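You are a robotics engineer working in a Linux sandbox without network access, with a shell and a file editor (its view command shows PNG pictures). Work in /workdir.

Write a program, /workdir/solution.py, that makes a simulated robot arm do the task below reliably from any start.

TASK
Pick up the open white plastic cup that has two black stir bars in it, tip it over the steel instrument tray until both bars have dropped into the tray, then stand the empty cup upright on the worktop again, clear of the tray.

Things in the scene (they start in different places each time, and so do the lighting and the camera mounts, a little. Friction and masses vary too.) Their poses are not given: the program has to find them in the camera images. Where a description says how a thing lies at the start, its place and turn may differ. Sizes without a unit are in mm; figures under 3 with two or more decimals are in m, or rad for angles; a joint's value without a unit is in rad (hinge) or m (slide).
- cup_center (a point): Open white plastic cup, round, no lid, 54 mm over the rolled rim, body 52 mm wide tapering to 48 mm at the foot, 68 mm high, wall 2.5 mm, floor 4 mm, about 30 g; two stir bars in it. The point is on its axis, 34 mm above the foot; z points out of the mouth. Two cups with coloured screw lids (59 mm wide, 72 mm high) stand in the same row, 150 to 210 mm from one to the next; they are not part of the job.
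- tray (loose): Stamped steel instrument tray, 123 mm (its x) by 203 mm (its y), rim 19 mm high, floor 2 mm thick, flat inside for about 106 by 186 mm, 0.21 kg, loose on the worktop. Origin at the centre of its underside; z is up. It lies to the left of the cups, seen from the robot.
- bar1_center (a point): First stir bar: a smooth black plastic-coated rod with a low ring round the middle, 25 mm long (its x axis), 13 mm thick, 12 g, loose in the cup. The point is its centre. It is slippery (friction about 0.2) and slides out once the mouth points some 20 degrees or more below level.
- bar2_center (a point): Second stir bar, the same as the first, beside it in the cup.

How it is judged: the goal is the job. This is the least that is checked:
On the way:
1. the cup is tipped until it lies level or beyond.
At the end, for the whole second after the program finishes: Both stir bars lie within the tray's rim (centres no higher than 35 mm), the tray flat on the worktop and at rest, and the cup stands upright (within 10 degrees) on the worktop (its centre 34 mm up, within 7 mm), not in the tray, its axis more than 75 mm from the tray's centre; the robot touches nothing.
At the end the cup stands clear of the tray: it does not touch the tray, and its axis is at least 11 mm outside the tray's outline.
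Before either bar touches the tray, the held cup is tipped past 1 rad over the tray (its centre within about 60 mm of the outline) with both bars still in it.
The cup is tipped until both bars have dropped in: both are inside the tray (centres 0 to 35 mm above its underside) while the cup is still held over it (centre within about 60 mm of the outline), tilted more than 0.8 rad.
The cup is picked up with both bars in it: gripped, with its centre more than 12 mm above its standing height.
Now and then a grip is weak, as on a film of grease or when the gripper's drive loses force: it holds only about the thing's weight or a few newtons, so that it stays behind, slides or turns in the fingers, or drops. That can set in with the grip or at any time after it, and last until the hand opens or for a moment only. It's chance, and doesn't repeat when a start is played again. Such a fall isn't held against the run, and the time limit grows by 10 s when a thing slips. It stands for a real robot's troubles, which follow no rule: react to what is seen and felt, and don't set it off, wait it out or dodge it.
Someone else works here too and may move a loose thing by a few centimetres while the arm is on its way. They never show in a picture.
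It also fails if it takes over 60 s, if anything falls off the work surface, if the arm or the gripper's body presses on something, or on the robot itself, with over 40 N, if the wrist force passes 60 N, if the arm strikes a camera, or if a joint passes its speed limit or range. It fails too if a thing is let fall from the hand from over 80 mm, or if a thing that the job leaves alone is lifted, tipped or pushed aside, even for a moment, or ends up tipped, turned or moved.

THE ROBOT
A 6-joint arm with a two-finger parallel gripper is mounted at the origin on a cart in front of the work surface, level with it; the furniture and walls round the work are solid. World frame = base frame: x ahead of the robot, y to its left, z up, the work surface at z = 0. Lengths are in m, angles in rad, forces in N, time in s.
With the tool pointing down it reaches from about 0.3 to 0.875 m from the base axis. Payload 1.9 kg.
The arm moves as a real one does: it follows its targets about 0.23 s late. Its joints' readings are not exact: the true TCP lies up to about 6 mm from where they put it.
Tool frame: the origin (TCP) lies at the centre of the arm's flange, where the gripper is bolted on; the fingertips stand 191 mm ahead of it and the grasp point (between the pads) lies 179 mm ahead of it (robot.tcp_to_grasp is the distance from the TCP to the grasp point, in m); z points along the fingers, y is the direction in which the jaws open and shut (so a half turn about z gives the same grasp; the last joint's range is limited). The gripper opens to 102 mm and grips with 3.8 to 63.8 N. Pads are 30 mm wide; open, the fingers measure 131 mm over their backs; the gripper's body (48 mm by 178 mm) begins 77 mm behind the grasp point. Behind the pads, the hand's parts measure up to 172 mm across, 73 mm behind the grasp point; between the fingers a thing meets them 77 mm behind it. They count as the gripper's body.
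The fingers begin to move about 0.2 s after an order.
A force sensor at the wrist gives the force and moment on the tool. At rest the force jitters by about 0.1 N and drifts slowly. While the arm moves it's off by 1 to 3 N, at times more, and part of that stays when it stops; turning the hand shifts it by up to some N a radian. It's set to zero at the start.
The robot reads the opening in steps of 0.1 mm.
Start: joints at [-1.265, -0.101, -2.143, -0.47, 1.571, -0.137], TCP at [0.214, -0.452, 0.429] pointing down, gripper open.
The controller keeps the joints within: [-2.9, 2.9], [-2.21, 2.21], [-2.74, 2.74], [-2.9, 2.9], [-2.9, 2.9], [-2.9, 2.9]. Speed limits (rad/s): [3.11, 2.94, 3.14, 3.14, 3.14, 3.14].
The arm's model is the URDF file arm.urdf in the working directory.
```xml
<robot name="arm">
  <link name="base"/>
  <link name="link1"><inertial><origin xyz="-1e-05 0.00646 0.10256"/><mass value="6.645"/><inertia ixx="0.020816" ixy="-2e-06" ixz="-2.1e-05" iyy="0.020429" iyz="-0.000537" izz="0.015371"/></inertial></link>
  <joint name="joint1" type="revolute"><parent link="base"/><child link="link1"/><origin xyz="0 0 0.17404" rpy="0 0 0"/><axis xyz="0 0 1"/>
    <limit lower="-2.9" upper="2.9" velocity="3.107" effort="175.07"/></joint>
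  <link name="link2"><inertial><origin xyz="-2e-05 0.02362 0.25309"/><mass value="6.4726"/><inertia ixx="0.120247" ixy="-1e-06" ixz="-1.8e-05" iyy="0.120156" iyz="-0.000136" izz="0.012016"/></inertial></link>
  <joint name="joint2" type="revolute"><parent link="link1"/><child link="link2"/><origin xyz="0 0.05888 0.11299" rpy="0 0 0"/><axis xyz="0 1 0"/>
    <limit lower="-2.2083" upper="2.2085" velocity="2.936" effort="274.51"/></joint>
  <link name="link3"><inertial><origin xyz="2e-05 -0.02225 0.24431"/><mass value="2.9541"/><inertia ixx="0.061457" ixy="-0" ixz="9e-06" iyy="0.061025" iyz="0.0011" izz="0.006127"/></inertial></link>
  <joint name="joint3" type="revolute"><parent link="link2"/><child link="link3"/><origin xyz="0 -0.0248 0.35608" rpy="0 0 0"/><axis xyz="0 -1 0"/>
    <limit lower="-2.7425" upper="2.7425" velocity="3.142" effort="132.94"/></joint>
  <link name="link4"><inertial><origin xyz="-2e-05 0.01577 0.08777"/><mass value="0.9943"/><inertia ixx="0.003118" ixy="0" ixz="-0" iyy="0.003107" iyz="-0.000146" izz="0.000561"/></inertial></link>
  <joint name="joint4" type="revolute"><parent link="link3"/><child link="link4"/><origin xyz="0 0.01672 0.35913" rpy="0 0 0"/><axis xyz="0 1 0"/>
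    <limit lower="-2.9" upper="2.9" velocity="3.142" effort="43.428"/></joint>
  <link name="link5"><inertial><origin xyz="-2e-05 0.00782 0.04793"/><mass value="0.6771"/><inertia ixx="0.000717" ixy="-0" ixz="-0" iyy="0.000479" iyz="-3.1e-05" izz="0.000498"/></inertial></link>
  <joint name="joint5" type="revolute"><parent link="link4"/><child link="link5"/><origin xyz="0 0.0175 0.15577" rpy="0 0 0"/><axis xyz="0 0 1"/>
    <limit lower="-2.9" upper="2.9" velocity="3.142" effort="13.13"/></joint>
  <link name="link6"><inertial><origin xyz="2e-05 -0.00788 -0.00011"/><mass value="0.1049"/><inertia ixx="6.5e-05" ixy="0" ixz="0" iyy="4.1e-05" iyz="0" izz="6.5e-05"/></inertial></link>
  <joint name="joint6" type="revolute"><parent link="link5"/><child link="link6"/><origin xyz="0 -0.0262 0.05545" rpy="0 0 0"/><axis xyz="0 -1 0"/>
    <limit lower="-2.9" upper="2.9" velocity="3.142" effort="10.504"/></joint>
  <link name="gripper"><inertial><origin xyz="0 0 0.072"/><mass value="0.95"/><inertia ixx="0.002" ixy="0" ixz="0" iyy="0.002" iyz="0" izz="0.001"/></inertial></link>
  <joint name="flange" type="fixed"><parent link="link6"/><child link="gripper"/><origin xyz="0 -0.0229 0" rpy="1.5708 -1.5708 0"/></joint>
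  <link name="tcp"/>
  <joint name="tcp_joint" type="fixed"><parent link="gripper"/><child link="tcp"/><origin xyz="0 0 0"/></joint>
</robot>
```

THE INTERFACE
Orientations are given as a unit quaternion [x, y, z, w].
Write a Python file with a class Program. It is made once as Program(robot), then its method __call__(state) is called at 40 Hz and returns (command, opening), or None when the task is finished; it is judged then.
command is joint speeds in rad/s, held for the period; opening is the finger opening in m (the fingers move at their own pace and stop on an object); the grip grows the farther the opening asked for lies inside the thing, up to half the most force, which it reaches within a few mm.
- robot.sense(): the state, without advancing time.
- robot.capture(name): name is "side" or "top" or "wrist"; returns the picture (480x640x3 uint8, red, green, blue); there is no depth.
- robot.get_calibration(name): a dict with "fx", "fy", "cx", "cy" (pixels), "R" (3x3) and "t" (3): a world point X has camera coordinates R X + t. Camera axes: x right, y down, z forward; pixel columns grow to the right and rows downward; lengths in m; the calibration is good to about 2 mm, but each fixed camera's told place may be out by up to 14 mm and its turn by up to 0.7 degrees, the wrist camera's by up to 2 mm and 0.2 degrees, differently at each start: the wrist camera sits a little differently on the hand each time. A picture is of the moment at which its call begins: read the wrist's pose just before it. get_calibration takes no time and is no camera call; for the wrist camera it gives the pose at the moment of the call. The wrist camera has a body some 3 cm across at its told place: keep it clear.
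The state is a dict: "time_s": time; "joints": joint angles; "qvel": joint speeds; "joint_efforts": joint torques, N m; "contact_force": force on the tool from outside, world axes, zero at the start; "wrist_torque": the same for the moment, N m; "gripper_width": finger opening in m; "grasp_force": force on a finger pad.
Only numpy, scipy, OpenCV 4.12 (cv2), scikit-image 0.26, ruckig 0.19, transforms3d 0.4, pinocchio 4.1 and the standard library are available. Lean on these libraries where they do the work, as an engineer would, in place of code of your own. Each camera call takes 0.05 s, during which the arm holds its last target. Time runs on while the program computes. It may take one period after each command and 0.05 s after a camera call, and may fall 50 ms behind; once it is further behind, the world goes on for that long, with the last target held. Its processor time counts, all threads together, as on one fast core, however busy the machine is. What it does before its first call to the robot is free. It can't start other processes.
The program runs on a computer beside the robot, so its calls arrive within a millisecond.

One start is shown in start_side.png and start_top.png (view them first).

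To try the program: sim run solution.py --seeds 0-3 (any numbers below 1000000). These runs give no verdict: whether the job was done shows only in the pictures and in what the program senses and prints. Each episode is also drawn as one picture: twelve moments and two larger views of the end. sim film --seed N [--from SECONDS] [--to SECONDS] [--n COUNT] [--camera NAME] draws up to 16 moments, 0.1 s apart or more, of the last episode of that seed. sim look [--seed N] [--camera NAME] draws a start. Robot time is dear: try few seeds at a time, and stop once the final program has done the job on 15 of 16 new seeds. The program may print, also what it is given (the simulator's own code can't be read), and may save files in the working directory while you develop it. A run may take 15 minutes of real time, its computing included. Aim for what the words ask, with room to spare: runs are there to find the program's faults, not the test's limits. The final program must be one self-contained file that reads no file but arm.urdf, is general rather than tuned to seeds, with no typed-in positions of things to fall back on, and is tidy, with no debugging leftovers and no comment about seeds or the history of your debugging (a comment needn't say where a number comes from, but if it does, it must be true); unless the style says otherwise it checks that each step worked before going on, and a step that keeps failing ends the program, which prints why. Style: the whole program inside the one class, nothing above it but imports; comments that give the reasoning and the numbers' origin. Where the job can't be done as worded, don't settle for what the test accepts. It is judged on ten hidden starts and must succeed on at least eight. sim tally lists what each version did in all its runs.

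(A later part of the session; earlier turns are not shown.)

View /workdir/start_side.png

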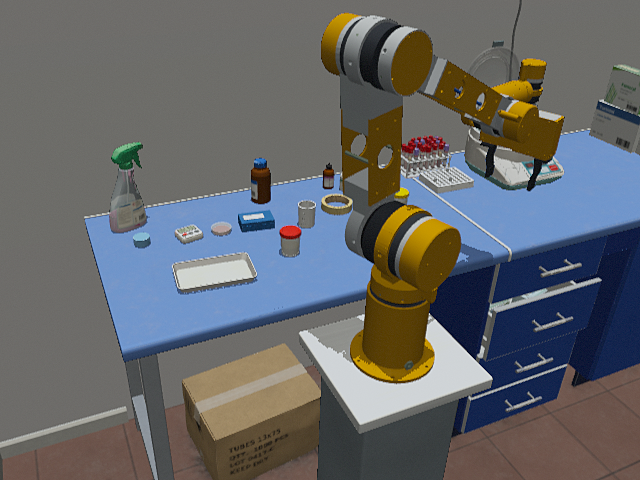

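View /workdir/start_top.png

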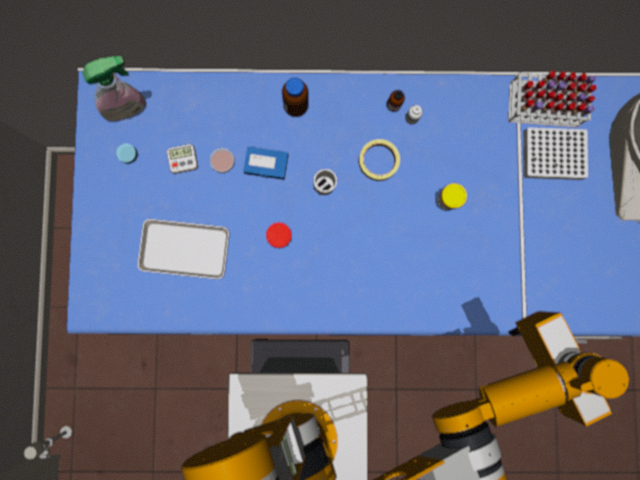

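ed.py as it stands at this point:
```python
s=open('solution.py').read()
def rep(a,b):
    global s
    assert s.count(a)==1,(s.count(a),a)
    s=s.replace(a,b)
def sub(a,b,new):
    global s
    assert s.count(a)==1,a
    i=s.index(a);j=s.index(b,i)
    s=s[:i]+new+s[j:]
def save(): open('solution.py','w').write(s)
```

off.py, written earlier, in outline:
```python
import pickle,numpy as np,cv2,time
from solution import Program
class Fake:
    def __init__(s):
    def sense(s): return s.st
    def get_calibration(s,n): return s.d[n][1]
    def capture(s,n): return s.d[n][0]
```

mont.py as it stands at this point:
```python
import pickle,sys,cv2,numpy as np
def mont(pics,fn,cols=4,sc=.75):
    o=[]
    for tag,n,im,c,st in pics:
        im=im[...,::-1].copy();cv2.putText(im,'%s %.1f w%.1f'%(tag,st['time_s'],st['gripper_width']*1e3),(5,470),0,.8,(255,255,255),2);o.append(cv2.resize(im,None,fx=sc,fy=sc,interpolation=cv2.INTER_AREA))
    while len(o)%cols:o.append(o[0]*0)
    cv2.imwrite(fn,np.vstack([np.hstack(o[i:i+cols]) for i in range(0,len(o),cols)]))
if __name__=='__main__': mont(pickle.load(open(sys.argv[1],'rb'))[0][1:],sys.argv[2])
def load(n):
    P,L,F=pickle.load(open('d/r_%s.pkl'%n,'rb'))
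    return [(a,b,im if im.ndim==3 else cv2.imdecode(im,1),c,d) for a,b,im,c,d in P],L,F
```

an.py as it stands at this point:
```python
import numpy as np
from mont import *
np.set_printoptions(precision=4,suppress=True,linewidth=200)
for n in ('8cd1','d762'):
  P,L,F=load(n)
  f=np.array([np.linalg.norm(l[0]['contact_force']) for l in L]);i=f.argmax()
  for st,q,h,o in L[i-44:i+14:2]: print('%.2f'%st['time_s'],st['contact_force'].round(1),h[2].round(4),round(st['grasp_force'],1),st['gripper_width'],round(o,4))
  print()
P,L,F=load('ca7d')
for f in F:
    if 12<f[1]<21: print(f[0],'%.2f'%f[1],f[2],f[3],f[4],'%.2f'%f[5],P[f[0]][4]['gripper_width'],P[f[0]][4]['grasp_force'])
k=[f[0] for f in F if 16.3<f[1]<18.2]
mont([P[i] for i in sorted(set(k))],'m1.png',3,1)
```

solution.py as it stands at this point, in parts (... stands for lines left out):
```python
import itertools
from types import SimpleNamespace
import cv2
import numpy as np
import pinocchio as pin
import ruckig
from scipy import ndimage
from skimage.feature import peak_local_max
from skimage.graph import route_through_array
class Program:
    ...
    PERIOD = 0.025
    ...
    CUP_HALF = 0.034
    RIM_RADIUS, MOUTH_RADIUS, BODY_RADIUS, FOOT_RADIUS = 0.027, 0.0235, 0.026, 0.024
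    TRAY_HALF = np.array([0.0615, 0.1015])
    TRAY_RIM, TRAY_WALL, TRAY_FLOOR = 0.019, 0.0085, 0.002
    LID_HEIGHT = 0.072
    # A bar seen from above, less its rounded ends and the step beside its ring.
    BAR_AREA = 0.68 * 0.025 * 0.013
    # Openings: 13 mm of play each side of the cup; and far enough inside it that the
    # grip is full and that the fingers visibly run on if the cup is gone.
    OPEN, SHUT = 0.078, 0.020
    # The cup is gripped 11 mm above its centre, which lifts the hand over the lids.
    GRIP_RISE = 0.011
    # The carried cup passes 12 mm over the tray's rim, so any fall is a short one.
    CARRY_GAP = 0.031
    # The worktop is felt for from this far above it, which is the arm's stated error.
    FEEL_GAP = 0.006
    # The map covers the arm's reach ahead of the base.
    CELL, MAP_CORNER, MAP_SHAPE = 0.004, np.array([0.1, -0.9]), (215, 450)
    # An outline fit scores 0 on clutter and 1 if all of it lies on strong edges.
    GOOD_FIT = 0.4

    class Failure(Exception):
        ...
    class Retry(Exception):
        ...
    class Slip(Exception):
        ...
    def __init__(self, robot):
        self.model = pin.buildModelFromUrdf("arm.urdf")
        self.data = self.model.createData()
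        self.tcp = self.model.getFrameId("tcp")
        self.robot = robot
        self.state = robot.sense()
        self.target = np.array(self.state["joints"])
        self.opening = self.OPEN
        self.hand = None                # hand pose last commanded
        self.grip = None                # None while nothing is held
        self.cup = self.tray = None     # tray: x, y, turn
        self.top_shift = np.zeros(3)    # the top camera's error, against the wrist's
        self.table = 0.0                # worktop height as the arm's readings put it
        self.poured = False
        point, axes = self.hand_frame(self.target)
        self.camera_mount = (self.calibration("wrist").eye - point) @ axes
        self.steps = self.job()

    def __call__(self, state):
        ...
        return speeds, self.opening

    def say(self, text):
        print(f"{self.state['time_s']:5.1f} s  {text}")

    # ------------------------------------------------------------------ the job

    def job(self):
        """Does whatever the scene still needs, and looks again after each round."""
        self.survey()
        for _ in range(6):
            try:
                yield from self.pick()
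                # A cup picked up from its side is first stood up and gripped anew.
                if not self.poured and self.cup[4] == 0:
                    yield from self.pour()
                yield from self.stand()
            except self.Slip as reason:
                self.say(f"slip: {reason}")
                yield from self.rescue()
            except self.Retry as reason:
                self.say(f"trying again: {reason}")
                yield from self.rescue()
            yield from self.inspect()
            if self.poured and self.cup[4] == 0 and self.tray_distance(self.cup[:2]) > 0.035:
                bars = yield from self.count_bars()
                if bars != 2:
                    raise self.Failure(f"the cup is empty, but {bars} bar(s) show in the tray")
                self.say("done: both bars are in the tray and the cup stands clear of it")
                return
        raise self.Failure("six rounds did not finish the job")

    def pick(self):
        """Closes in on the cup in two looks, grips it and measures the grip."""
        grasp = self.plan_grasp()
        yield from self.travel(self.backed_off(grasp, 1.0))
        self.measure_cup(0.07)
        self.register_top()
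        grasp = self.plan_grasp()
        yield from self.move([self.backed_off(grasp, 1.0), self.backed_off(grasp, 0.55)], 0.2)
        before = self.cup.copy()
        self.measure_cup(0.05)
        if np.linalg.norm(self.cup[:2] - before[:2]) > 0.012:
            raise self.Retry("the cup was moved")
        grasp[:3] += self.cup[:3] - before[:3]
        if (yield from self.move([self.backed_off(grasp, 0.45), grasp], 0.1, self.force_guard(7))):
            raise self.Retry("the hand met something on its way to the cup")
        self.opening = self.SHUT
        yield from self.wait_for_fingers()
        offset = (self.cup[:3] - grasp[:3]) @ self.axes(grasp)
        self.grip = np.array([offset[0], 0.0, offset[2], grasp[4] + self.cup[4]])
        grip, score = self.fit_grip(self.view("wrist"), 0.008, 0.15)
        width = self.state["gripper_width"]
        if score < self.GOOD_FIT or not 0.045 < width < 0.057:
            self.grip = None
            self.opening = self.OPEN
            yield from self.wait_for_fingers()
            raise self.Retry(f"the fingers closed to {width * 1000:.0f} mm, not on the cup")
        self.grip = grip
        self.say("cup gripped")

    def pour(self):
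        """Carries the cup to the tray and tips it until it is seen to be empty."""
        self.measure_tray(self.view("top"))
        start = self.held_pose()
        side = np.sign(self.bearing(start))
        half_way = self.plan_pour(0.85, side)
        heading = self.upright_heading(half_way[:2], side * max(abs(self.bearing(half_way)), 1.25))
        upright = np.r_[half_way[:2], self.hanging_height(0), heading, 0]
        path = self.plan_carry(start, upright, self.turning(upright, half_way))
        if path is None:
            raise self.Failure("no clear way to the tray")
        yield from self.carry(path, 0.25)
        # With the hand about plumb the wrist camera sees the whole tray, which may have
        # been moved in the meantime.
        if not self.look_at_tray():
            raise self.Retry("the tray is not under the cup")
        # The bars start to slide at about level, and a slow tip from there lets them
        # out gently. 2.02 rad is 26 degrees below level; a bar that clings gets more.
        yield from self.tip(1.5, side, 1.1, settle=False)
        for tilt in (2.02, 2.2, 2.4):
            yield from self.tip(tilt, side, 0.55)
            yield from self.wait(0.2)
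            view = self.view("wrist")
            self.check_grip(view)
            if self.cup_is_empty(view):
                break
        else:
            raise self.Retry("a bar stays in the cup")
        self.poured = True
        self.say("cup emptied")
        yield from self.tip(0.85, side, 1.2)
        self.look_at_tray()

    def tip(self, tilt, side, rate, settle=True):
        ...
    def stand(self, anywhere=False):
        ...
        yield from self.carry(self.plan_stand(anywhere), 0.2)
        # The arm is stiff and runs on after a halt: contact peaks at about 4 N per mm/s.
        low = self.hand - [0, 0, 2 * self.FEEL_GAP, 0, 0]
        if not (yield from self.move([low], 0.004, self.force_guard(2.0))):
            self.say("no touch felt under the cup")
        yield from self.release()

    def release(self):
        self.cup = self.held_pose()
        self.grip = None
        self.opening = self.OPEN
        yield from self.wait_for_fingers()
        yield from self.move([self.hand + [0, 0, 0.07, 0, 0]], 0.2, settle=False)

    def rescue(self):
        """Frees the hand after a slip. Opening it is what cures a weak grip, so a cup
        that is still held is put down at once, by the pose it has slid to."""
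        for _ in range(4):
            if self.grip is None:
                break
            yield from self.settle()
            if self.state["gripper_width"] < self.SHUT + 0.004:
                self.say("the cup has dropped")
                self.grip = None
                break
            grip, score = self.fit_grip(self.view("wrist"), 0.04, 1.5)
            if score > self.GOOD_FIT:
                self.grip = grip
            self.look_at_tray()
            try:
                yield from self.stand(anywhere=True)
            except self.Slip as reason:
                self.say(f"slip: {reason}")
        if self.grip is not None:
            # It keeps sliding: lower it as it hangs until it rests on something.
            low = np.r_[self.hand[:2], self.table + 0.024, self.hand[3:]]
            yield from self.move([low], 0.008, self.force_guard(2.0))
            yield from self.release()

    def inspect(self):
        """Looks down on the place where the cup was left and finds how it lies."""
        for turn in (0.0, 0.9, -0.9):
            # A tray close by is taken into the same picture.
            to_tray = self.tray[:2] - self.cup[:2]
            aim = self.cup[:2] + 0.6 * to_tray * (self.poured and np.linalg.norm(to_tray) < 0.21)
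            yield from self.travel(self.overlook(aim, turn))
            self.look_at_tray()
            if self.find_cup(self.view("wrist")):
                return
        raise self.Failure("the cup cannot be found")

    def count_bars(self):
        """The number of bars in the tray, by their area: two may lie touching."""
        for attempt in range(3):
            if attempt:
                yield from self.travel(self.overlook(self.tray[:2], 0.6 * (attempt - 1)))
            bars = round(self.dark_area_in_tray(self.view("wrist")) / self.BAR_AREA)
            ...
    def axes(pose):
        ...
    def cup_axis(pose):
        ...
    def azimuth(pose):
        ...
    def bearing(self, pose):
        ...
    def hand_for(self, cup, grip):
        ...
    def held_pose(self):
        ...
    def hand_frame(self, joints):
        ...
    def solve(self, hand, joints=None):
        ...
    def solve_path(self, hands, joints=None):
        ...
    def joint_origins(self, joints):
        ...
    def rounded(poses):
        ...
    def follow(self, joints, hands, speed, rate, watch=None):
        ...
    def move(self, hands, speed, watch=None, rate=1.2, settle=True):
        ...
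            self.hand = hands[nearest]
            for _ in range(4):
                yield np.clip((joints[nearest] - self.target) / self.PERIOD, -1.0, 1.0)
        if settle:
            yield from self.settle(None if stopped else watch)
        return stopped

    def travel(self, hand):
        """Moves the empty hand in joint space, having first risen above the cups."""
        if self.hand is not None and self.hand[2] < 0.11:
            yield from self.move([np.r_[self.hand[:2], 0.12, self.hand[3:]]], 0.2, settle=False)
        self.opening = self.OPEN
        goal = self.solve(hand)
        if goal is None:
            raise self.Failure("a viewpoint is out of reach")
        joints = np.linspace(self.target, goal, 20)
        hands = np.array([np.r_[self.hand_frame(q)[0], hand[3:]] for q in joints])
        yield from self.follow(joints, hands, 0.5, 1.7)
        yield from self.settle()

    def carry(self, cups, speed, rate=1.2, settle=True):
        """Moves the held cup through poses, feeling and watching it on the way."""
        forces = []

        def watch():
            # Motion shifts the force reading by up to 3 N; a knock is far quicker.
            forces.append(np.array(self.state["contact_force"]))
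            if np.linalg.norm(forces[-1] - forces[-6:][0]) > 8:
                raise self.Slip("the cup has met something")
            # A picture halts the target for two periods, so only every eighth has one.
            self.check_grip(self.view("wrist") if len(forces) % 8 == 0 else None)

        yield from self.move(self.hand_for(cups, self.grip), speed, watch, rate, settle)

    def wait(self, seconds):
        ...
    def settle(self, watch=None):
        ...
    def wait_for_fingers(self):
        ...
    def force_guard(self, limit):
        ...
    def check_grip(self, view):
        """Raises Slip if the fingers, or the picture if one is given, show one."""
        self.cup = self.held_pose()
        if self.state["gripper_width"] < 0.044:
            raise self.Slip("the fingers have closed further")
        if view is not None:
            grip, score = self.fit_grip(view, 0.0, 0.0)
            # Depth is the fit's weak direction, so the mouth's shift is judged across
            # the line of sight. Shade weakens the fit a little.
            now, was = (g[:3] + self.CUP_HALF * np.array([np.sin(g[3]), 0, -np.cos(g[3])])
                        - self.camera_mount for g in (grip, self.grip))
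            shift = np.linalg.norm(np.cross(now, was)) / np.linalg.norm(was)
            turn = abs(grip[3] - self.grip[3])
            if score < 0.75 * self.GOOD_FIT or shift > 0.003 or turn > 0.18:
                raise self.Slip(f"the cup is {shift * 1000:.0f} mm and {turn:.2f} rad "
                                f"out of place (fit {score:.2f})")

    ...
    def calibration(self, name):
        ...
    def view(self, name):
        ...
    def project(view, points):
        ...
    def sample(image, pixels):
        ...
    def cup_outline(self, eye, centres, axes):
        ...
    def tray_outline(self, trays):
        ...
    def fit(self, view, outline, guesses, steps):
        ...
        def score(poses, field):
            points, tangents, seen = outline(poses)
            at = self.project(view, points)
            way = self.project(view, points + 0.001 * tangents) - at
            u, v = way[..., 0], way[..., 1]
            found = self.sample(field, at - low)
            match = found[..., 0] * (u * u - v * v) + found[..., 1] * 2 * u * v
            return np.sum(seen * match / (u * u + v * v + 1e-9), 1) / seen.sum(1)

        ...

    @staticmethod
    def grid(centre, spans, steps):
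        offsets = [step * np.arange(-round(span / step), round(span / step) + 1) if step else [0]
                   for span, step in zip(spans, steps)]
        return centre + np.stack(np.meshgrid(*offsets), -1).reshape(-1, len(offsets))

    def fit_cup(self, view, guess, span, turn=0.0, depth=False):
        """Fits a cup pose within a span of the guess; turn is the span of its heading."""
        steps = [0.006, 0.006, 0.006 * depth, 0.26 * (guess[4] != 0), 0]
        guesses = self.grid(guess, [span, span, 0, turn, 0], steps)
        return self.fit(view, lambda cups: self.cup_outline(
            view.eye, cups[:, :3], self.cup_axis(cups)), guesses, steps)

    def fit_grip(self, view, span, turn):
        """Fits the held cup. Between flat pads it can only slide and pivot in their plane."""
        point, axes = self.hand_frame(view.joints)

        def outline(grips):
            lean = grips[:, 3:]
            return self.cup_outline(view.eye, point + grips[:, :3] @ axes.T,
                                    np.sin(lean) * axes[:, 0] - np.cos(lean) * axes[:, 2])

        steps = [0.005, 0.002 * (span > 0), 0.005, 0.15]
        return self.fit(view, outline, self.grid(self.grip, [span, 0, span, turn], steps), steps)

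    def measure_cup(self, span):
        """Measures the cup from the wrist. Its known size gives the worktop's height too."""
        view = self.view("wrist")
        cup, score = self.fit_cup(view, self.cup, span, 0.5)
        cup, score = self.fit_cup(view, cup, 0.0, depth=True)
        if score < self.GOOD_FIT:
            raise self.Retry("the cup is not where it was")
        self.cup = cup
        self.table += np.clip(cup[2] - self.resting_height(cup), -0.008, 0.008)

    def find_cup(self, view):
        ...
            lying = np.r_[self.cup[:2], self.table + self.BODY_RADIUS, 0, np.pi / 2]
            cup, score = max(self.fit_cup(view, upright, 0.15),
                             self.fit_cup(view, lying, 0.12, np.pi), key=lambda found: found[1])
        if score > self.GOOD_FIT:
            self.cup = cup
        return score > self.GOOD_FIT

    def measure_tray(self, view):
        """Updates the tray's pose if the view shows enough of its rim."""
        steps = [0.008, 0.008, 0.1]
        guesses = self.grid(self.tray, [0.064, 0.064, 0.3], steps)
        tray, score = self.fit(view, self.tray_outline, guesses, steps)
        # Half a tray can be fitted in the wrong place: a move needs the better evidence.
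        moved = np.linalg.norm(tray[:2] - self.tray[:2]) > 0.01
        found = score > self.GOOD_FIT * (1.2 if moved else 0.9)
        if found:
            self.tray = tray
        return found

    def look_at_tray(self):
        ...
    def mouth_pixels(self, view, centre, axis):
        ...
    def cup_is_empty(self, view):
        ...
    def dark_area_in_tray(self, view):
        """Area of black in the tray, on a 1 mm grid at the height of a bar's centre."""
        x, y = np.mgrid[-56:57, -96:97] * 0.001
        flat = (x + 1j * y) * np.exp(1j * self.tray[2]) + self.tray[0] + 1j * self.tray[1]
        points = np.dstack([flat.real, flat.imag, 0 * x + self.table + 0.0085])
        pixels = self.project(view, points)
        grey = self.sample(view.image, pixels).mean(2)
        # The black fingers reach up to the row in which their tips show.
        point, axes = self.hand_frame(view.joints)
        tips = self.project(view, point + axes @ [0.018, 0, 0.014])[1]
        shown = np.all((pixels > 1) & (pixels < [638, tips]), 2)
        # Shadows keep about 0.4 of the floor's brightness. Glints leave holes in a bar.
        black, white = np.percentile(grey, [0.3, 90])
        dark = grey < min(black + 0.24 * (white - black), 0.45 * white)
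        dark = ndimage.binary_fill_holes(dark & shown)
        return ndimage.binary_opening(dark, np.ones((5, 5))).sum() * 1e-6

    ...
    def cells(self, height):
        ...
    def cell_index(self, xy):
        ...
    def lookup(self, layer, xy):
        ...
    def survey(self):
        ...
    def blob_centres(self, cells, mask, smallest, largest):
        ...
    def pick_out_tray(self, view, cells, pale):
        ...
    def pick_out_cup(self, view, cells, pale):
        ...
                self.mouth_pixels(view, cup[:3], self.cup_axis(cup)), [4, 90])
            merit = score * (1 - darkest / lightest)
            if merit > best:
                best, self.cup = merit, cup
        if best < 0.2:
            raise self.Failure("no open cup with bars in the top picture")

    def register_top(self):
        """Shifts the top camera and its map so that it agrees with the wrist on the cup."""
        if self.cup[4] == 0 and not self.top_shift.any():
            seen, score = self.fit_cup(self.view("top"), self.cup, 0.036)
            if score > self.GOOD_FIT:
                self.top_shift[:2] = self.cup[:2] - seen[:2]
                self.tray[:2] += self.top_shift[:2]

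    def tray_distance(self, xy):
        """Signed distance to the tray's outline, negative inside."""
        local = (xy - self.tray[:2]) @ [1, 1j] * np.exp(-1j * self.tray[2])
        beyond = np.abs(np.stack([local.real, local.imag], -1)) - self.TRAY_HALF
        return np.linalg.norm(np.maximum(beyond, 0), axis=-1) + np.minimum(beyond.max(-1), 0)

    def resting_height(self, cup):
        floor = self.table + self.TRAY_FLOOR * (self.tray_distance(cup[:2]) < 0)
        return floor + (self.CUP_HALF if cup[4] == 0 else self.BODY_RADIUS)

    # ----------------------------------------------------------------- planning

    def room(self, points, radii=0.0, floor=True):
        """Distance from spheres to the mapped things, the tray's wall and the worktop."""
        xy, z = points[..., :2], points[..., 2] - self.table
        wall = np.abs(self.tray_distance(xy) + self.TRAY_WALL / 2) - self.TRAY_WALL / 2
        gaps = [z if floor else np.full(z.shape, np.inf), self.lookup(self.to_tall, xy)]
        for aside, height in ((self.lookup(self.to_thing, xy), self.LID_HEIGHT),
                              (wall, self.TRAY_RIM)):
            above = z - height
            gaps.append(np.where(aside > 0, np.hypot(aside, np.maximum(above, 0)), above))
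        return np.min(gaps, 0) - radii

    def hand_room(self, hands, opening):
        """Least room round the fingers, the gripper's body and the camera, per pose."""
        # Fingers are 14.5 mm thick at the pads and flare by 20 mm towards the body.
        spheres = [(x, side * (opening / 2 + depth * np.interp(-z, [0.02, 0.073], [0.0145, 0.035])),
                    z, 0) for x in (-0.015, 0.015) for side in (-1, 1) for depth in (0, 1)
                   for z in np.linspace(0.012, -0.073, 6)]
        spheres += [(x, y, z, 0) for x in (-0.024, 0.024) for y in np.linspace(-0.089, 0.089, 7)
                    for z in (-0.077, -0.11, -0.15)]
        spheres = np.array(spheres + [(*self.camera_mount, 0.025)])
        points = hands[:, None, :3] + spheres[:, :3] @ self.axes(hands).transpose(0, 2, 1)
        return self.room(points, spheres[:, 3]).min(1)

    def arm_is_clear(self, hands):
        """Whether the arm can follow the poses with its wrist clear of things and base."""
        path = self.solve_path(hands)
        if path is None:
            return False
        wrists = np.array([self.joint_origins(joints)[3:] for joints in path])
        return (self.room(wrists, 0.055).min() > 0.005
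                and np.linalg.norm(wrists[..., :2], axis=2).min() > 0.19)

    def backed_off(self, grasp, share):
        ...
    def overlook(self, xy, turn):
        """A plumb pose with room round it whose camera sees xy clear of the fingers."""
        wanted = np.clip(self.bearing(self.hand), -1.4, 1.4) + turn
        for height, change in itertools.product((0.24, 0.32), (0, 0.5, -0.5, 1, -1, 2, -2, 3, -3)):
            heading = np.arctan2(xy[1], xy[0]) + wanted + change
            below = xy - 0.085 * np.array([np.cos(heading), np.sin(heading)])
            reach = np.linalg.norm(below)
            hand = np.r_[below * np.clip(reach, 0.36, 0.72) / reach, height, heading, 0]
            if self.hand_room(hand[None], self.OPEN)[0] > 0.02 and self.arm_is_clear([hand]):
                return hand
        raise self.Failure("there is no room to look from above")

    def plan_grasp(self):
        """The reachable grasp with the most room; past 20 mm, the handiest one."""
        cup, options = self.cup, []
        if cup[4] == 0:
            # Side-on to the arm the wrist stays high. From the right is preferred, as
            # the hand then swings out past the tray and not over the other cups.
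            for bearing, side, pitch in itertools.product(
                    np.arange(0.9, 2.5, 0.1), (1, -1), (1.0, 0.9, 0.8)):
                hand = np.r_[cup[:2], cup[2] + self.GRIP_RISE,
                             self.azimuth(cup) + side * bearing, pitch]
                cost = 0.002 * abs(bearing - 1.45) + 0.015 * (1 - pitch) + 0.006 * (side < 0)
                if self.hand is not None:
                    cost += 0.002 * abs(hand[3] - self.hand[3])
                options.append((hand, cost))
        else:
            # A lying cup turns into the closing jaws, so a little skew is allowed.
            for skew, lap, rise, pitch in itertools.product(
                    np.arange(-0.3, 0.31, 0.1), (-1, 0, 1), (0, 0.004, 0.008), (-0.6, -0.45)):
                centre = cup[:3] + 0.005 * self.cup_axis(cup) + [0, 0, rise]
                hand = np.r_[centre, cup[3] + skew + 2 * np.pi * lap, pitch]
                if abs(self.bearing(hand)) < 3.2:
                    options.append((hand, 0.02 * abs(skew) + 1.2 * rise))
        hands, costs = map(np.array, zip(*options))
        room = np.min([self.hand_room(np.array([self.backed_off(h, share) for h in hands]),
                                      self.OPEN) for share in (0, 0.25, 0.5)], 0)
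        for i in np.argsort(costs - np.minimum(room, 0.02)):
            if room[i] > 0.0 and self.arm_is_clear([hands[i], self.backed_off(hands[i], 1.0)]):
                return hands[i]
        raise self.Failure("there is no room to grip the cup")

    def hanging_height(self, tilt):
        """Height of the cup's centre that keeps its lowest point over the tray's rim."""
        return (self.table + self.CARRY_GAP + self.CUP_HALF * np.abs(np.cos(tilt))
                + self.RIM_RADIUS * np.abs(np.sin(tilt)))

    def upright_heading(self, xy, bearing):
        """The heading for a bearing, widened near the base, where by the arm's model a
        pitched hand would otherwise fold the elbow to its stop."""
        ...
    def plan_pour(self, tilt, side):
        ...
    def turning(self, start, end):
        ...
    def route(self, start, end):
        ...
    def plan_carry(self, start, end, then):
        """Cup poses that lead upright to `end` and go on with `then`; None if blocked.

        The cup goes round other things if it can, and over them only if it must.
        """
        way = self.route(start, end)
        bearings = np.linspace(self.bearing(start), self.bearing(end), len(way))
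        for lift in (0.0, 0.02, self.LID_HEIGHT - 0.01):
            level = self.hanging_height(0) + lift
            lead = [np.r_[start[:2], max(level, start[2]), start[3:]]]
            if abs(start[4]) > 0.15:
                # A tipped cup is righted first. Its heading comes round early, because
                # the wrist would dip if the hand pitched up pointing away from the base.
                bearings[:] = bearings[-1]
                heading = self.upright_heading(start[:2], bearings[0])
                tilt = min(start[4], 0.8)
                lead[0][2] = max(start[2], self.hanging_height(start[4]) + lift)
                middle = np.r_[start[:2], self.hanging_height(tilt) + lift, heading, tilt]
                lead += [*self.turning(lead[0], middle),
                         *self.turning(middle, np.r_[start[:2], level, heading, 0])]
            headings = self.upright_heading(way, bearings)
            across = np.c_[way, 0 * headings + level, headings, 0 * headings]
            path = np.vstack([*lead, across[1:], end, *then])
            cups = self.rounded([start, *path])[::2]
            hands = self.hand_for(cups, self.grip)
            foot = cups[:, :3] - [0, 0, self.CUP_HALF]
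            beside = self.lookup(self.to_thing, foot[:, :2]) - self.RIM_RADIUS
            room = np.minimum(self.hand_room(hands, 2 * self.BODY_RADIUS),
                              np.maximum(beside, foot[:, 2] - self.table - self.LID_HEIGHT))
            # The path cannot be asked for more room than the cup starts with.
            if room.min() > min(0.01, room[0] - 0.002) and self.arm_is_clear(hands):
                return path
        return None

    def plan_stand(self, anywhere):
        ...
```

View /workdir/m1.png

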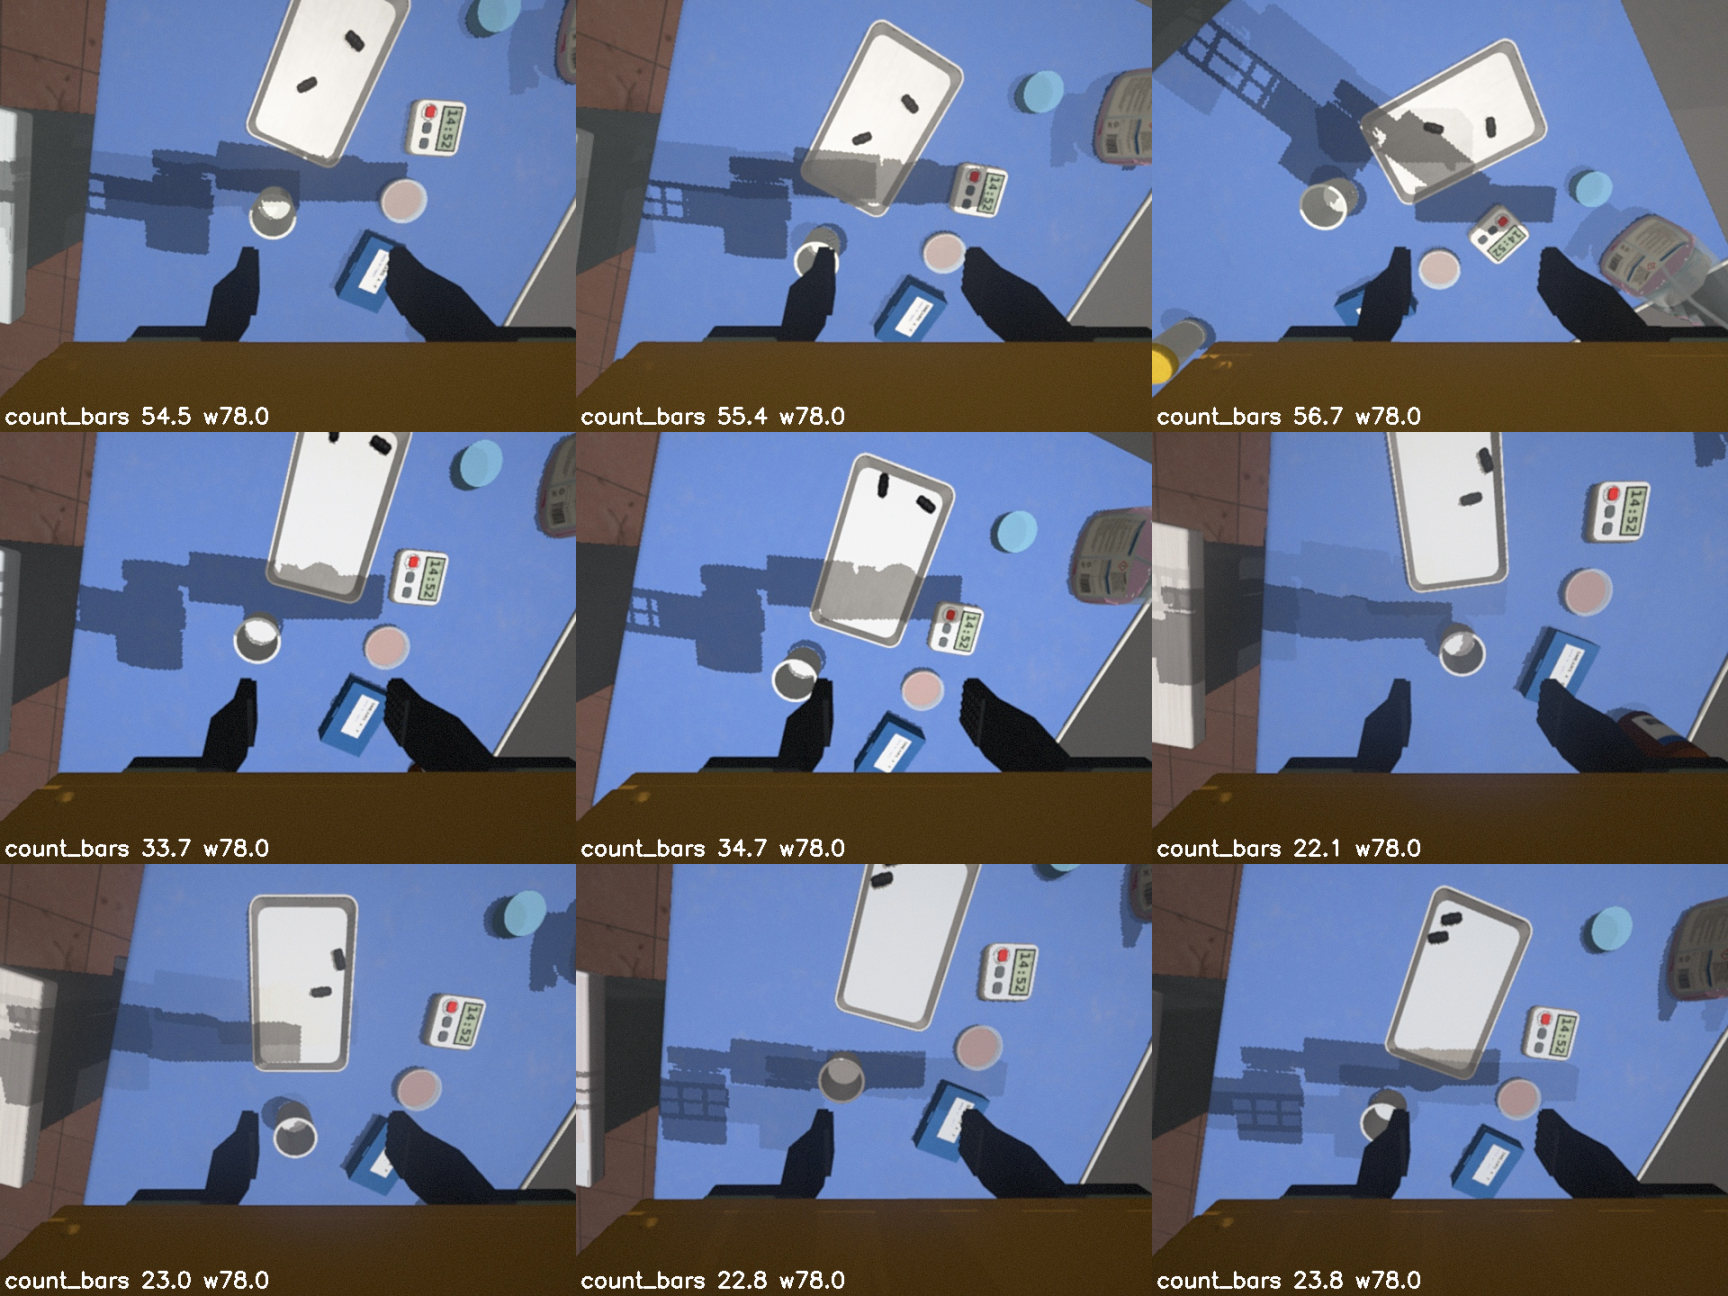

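```bash
cd /workdir; python - <<'E'
from ed import *
rep('''    # The carried cup passes 12 mm over the tray's rim, so any fall is a short one.
    CARRY_GAP = 0.031
''','''    # Gaps under the cup are kept small, so that any fall is a short one. Tipping, it
    # clears the tray's rim by 12 mm. On the move, the fingers must clear the top of a
    # cup that has dropped, or they would knock it over.
    TIP_GAP, CARRY_GAP = 0.031, 0.05
''')
rep("return (self.table + self.CARRY_GAP + self.CUP_HALF * np.abs(np.cos(tilt))\n                + self.RIM_RADIUS * np.abs(np.sin(tilt)))",
    "gap = np.interp(np.abs(tilt), [0, 0.8], [self.CARRY_GAP, self.TIP_GAP])\n        return self.table + gap + self.depth_below(tilt)")
rep('''    def hanging_height(self, tilt):
        """Height of the cup's centre that keeps its lowest point over the tray's rim."""
''','''    def depth_below(self, tilt):
        """How far the cup's lowest point lies under its centre."""
        return self.CUP_HALF * np.abs(np.cos(tilt)) + self.RIM_RADIUS * np.abs(np.sin(tilt))

    def hanging_height(self, tilt):
        """The height at which the cup's centre is carried at a tilt."""
''')
rep("for lift in (0.0, 0.02, self.LID_HEIGHT - 0.01):","for lift in (0.0, 0.015, self.LID_HEIGHT + 0.015 - self.CARRY_GAP):")
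rep('''        self.top_shift = np.zeros(3) ''','''        self.held_width = None
        self.registered = False
        self.top_shift = np.zeros(3) ''')
sub("    def job(self)","    def pour(self",'''    def job(self):
        """Goes round until the cup is empty and stands clear of the tray."""
        self.survey()
        for _ in range(6):
            try:
                yield from self.pick()
                # A cup that was lying or leaning is first stood up and gripped anew.
                if not self.poured and abs(self.grip[3] - self.hand[4]) < 0.2:
                    yield from self.pour()
                yield from self.stand()
                placed = True
            except (self.Slip, self.Retry) as reason:
                self.say(f"{type(reason).__name__.lower()}: {reason}")
                placed = yield from self.rescue()
            if self.poured or not placed:
                yield from self.inspect()
            # Clear of the tray means the rim's radius, and 8 mm for the camera's error.
            if self.poured and self.cup[4] == 0 and self.tray_distance(self.cup[:2]) > 0.035:
                bars = yield from self.count_bars()
                if bars != 2:
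                    raise self.Failure(f"the cup is empty, but {bars} bar(s) show in the tray")
                self.say("done: both bars are in the tray and the cup stands clear of it")
                return
        raise self.Failure("six rounds did not finish the job")

    def pick(self):
        """Closes in on the cup in two looks, grips it and measures the grip."""
        yield from self.travel(self.backed_off(self.plan_grasp(), 1.0))
        self.measure_cup(0.07)
        self.register_top()
        grasp = self.plan_grasp()
        yield from self.move([self.backed_off(grasp, 1.0), self.backed_off(grasp, 0.55)], 0.2)
        before = self.cup.copy()
        self.measure_cup(0.05)
        if np.linalg.norm(self.cup[:2] - before[:2]) > 0.012:
            raise self.Retry("the cup was moved")
        grasp[:3] += self.cup[:3] - before[:3]
        if (yield from self.move([self.backed_off(grasp, 0.45), grasp], 0.1, self.force_guard(7))):
            raise self.Retry("the hand met something on its way to the cup")
        self.opening = self.SHUT
        yield from self.wait_for_fingers()
        offset = (self.cup[:3] - grasp[:3]) @ self.axes(grasp)
        self.grip = np.array([offset[0], 0.0, offset[2], grasp[4] + self.cup[4]])
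        if not (self.measure_grip(0.01, 0.3) and 0.045 < self.held_width < 0.057):
            yield from self.release()
            raise self.Retry(f"the fingers closed to {self.held_width * 1000:.0f} mm, off the cup")
        self.say("cup gripped")

''')
sub("    def release(self","    def inspect(",'''    def release(self):
        """Opens the hand and lifts it clear of the cup."""
        self.cup = np.r_[self.held_pose()[:2], 0, 0, 0]
        self.cup[2] = self.resting_height(self.cup)
        self.grip = None
        self.opening = self.OPEN
        yield from self.wait_for_fingers()
        yield from self.move([self.hand + [0, 0, 0.05, 0, 0]], 0.2, settle=False)

    def rescue(self):
        """Frees the hand after trouble. Returns whether the cup was properly stood up.

        A weak grip may last until the hand opens, so a cup that is still held is put
        down on the nearest flat spot, by the pose that it has slid to.
        """
        if self.grip is None:
            return False
        for _ in range(4):
            yield from self.settle()
            if self.state["gripper_width"] < self.SHUT + 0.004:
                self.say("the cup has dropped")
                self.grip = None
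                return False
            self.measure_grip(0.04, 1.5)
            cup = self.held_pose()
            gap = cup[2] - self.depth_below(cup[4]) - self.table
            # A cup that is down already, and near upright or only pinched, is let be.
            if gap < self.FEEL_GAP and (abs(cup[4]) < 0.3 or self.held_width < 0.045):
                break
            self.look_at_tray()
            try:
                yield from self.stand(anywhere=True)
                return True
            except self.Slip as reason:
                self.say(f"slip: {reason}")
        else:
            # It keeps sliding: it is lowered as it hangs until it rests on something.
            low = np.r_[self.hand[:2], self.table + 0.024, self.hand[3:]]
            yield from self.move([low], 0.008, self.force_guard(2.0))
        yield from self.release()
        return False

''')
rep("0.6 * to_tray * (self.poured","0.7 * to_tray * (self.poured")
rep("itertools.product((0.24, 0.32), (0, 0.5","itertools.product((0.28, 0.34), (0, 0.5")
rep("below = xy - 0.085 *","below = xy - 0.078 *")
sub("    def travel(self","    def carry(self",'''    def travel(self, hand):
        """Moves the empty hand in joint space, over the cups and round tall things."""
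        if self.hand is not None and self.hand[2] < 0.11:
            yield from self.move([np.r_[self.hand[:2], 0.11, self.hand[3:]]], 0.2, settle=False)
        self.opening = self.OPEN
        goal = self.solve(hand)
        # Leaning the shoulder back on the way lifts the hand and draws it in.
        arch = np.outer(np.sin(np.linspace(0, np.pi, 24)), [0, -1, 0, 0, 0, 0])
        for lean in (0.0, 0.15, 0.3, 0.5):
            joints = np.linspace(self.target, goal, 24) + lean * arch
            points, axes = map(np.array, zip(*map(self.hand_frame, joints)))
            room = self.frame_room(points, axes, self.OPEN)
            if room.min() > min(0.02, room[0] - 0.002, room[-1] - 0.002):
                break
        else:
            raise self.Failure("no clear way for the empty hand")
        yield from self.follow(joints, np.c_[points, np.tile(hand[3:], (24, 1))], 0.5, 1.7)
        yield from self.settle()

''')
rep('''            # Motion shifts the force reading by up to 3 N; a knock is far quicker.
''','''            # Motion shifts the force reading by up to 3 N; a knock is far quicker. So is
            # lifting off the worktop, which is over in the first 0.6 s.
''')
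rep("if np.linalg.norm(forces[-1] - forces[-6:][0]) > 8:","if len(forces) > 24 and np.linalg.norm(forces[-1] - forces[-6]) > 8:")
rep('''        if self.state["gripper_width"] < 0.044:
''','''        # The cup settles between the pads by up to about 1.5 mm without slipping.
        if self.state["gripper_width"] < self.held_width - 0.004:
''')
rep("shift > 0.003 or turn > 0.18","shift > 0.004 or turn > 0.2")
rep("return np.sum(seen * match / (u * u + v * v + 1e-9), 1) / seen.sum(1)",
    """# Between a mean and a sum, so that a pose gains nothing by showing few edges.
            return np.sum(seen * match / (u * u + v * v + 1e-9), 1) / np.sqrt(56 * seen.sum(1))""")
sub("    def fit_cup(","    def fit_grip",'''    def fit_cup(self, view, guess, span, turn=0.0, depth=False, free=False):
        """Fits a cup pose within a span of the guess; turn is the span of its heading.
        With `free`, places taken by other things are left out: lids are round too."""
        steps = [0.006, 0.006, 0.006 * depth, 0.26 * (guess[4] != 0), 0]
        guesses = self.grid(guess, [span, span, 0, turn, 0], steps)
        if free:
            guesses = np.vstack([guess, guesses[self.lookup(self.to_thing, guesses[:, :2]) > 0.01]])
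        return self.fit(view, lambda cups: self.cup_outline(
            view.eye, cups[:, :3], self.cup_axis(cups)), guesses, steps)

''')
sub("    def measure_cup","    def measure_tray",'''    def measure_grip(self, span, turn):
        """Takes the cup's place in the hand anew. Returns whether it was seen there."""
        grip, score = self.fit_grip(self.view("wrist"), span, turn)
        self.held_width = self.state["gripper_width"]
        if score > self.GOOD_FIT:
            self.grip = grip
        return score > self.GOOD_FIT

    def measure_cup(self, span):
        """Measures the cup from the wrist; the first time, its height too, by its size."""
        view = self.view("wrist")
        cup, score = self.fit_cup(view, self.cup, span, 0.5)
        if not self.registered:
            cup, score = self.fit_cup(view, cup, 0.0, depth=True)
        if score < self.GOOD_FIT:
            raise self.Retry("the cup is not where it was")
        self.cup = cup

    def find_cup(self, view):
        """Searches for the cup standing where it was left, then for one that fell."""
        upright = np.r_[self.cup[:2], 0, 0, 0]
        upright[2] = self.resting_height(upright)
        cup, score = self.fit_cup(view, upright, 0.03, free=True)
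        if score < 0.55:
            lying = np.r_[self.cup[:2], 0, 0, np.pi / 2]
            lying[2] = self.resting_height(lying)
            cup, score = max(self.fit_cup(view, upright, 0.15, free=True),
                             self.fit_cup(view, lying, 0.12, np.pi, free=True),
                             key=lambda found: found[1])
        if score > self.GOOD_FIT:
            self.cup = np.r_[cup[:2], self.resting_height(cup), cup[3:]]
        return score > self.GOOD_FIT

''')
sub("        # Shadows keep about","        return ndimage.binary_opening(dark",'''        if not shown.any():
            return 0.0
        # Black must stand out from the tray as a whole and from any shadow round it.
        black, white = np.percentile(grey[shown], [0.3, 90])
        around = np.minimum(ndimage.grey_closing(grey, size=(27, 27)), black + 0.5 * white)
        dark = shown & (grey < black + 0.4 * (around - black)) & (black < 0.35 * white)
        dark = ndimage.binary_fill_holes(dark)    # glints
''')
sub("    def register_top","    def tray_distance",'''    def register_top(self):
        """Takes the worktop's height from the first wrist look at the cup, and shifts
        the top camera and its map so that they agree with the wrist on the cup."""
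        if self.registered:
            return
        self.table = self.cup[2] - self.CUP_HALF
        seen, score = self.fit_cup(self.view("top"), self.cup, 0.036)
        if score < 0.75 * self.GOOD_FIT:
            raise self.Retry("the top camera does not see the cup")
        self.top_shift[:2] = self.cup[:2] - seen[:2]
        self.tray[:2] += self.top_shift[:2]
        self.registered = True

''')
rep('''    def hand_room(self, hands, opening):
''','''    def hand_room(self, hands, opening):
        return self.frame_room(hands[:, :3], self.axes(hands), opening)

    def frame_room(self, origins, axes, opening):
''')
rep("points = hands[:, None, :3] + spheres[:, :3] @ self.axes(hands).transpose(0, 2, 1)","points = origins[:, None] + spheres[:, :3] @ axes.transpose(0, 2, 1)")
rep("def room(self, points, radii=0.0, floor=True):","def room(self, points, radii):")
rep("gaps = [z if floor else np.full(z.shape, np.inf), ","gaps = [z, ")
rep("(-0.6, -0.45)):","(-0.6, -0.45, -0.3)):")
rep("0.02 * abs(skew) + 1.2 * rise))","0.02 * abs(skew) + 1.2 * rise + 0.03 * (pitch + 0.6)))")
rep('''                if abs(self.bearing(hand)) < 3.2:
                    options.append((hand, 0.02''','''                if abs(self.bearing(hand)) < 3.2:
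                    options.append((hand,
                                    0.02''')
rep("np.linalg.norm(wrists[..., :2], axis=2).min() > 0.19","np.linalg.norm(wrists[..., :2], axis=2).min() > 0.17")
save()
E
cat > an.py <<'E'
from off import *
from mont import load
r=Fake();p=Program(r)
for n in ('8b3a','4ac8','8cd1','04a0','ca7d','6ac3','d762','f319','00d6','614a'):
    P,L,F=load(n);r.d['top']=P[0][2:4];p=Program(r);p.survey();o=[];fc=[]
    for i,(tag,cam,im,c,st) in enumerate(P):
        r.d[cam]=(im,c);r.st=st
        if tag=='count_bars':
            p.tray=[f[4] for f in F if f[3]=='measure_tray' and f[5]>.5][-1];o.append(round(p.dark_area_in_tray(p.view(cam))/p.BAR_AREA,2))
        if tag=='inspect' and cam=='wrist':
            f=[f for f in F if f[0]==i]
            if f[0][2]!='find_cup': continue
            p.cup=f[0][4];v=p.view(cam);up=p.fit_cup(v,f[0][4],.15,free=True);ly=p.fit_cup(v,np.r_[f[0][4][:2],.025,0,np.pi/2],.12,np.pi,free=True)
            flip=p.fit_cup(v,ly[0]+[0,0,0,np.pi,0],.006,.26)
            fc.append('up %.2f ly %.2f flip %.2f'%(up[1],ly[1],flip[1]))
        if tag=='rescue' and n=='00d6':
            p.grip=np.array([-0.0043,-0.001,0.003,1.0638]);print(p.fit_grip(p.view(cam),.04,1.5))
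    print(n,o,fc)
E
python an.py;  OMP_NUM_THREADS=1 python off.py | grep  FAIL
```

```text
8b3a [np.float64(2.1), np.float64(2.0), np.float64(2.53)] ['up 0.70 ly 0.55 flip 0.35', 'up 0.64 ly 0.50 flip 0.31', 'up 0.68 ly 0.60 flip 0.39']
4ac8 [np.float64(1.34), np.float64(1.95)] ['up 0.33 ly 0.48 flip 0.30', 'up 0.77 ly 0.60 flip 0.45']
8cd1 [np.float64(2.35), np.float64(2.32)] ['up 0.77 ly 0.51 flip 0.33']
04a0 [np.float64(1.13), np.float64(2.11)] ['up 0.72 ly 0.54 flip 0.34']
ca7d [np.float64(2.05)] ['up 0.76 ly 0.57 flip 0.40']
6ac3 [np.float64(1.94)] ['up 0.81 ly 0.66 flip 0.43']
d762 [np.float64(2.03)] ['up 0.77 ly 0.64 flip 0.43']
f319 [np.float64(2.0)] ['up 0.76 ly 0.60 flip 0.41']
(array([-0.0037, -0.0011,  0.0024,  1.0638]), np.float64(0.5492817196964541))
(array([-0.004 , -0.0006,  0.0034,  1.0638]), np.float64(0.5374304766057645))
(array([-0.004 , -0.0031,  0.0039,  1.0173]), np.float64(0.5653407667860436))
00d6 [np.float64(1.9)] ['up 0.26 ly 0.60 flip 0.42', 'up 0.79 ly 0.50 flip 0.30', 'up 0.86 ly 0.59 flip 0.34']
614a [] ['up 0.27 ly 0.51 flip 0.54']
```

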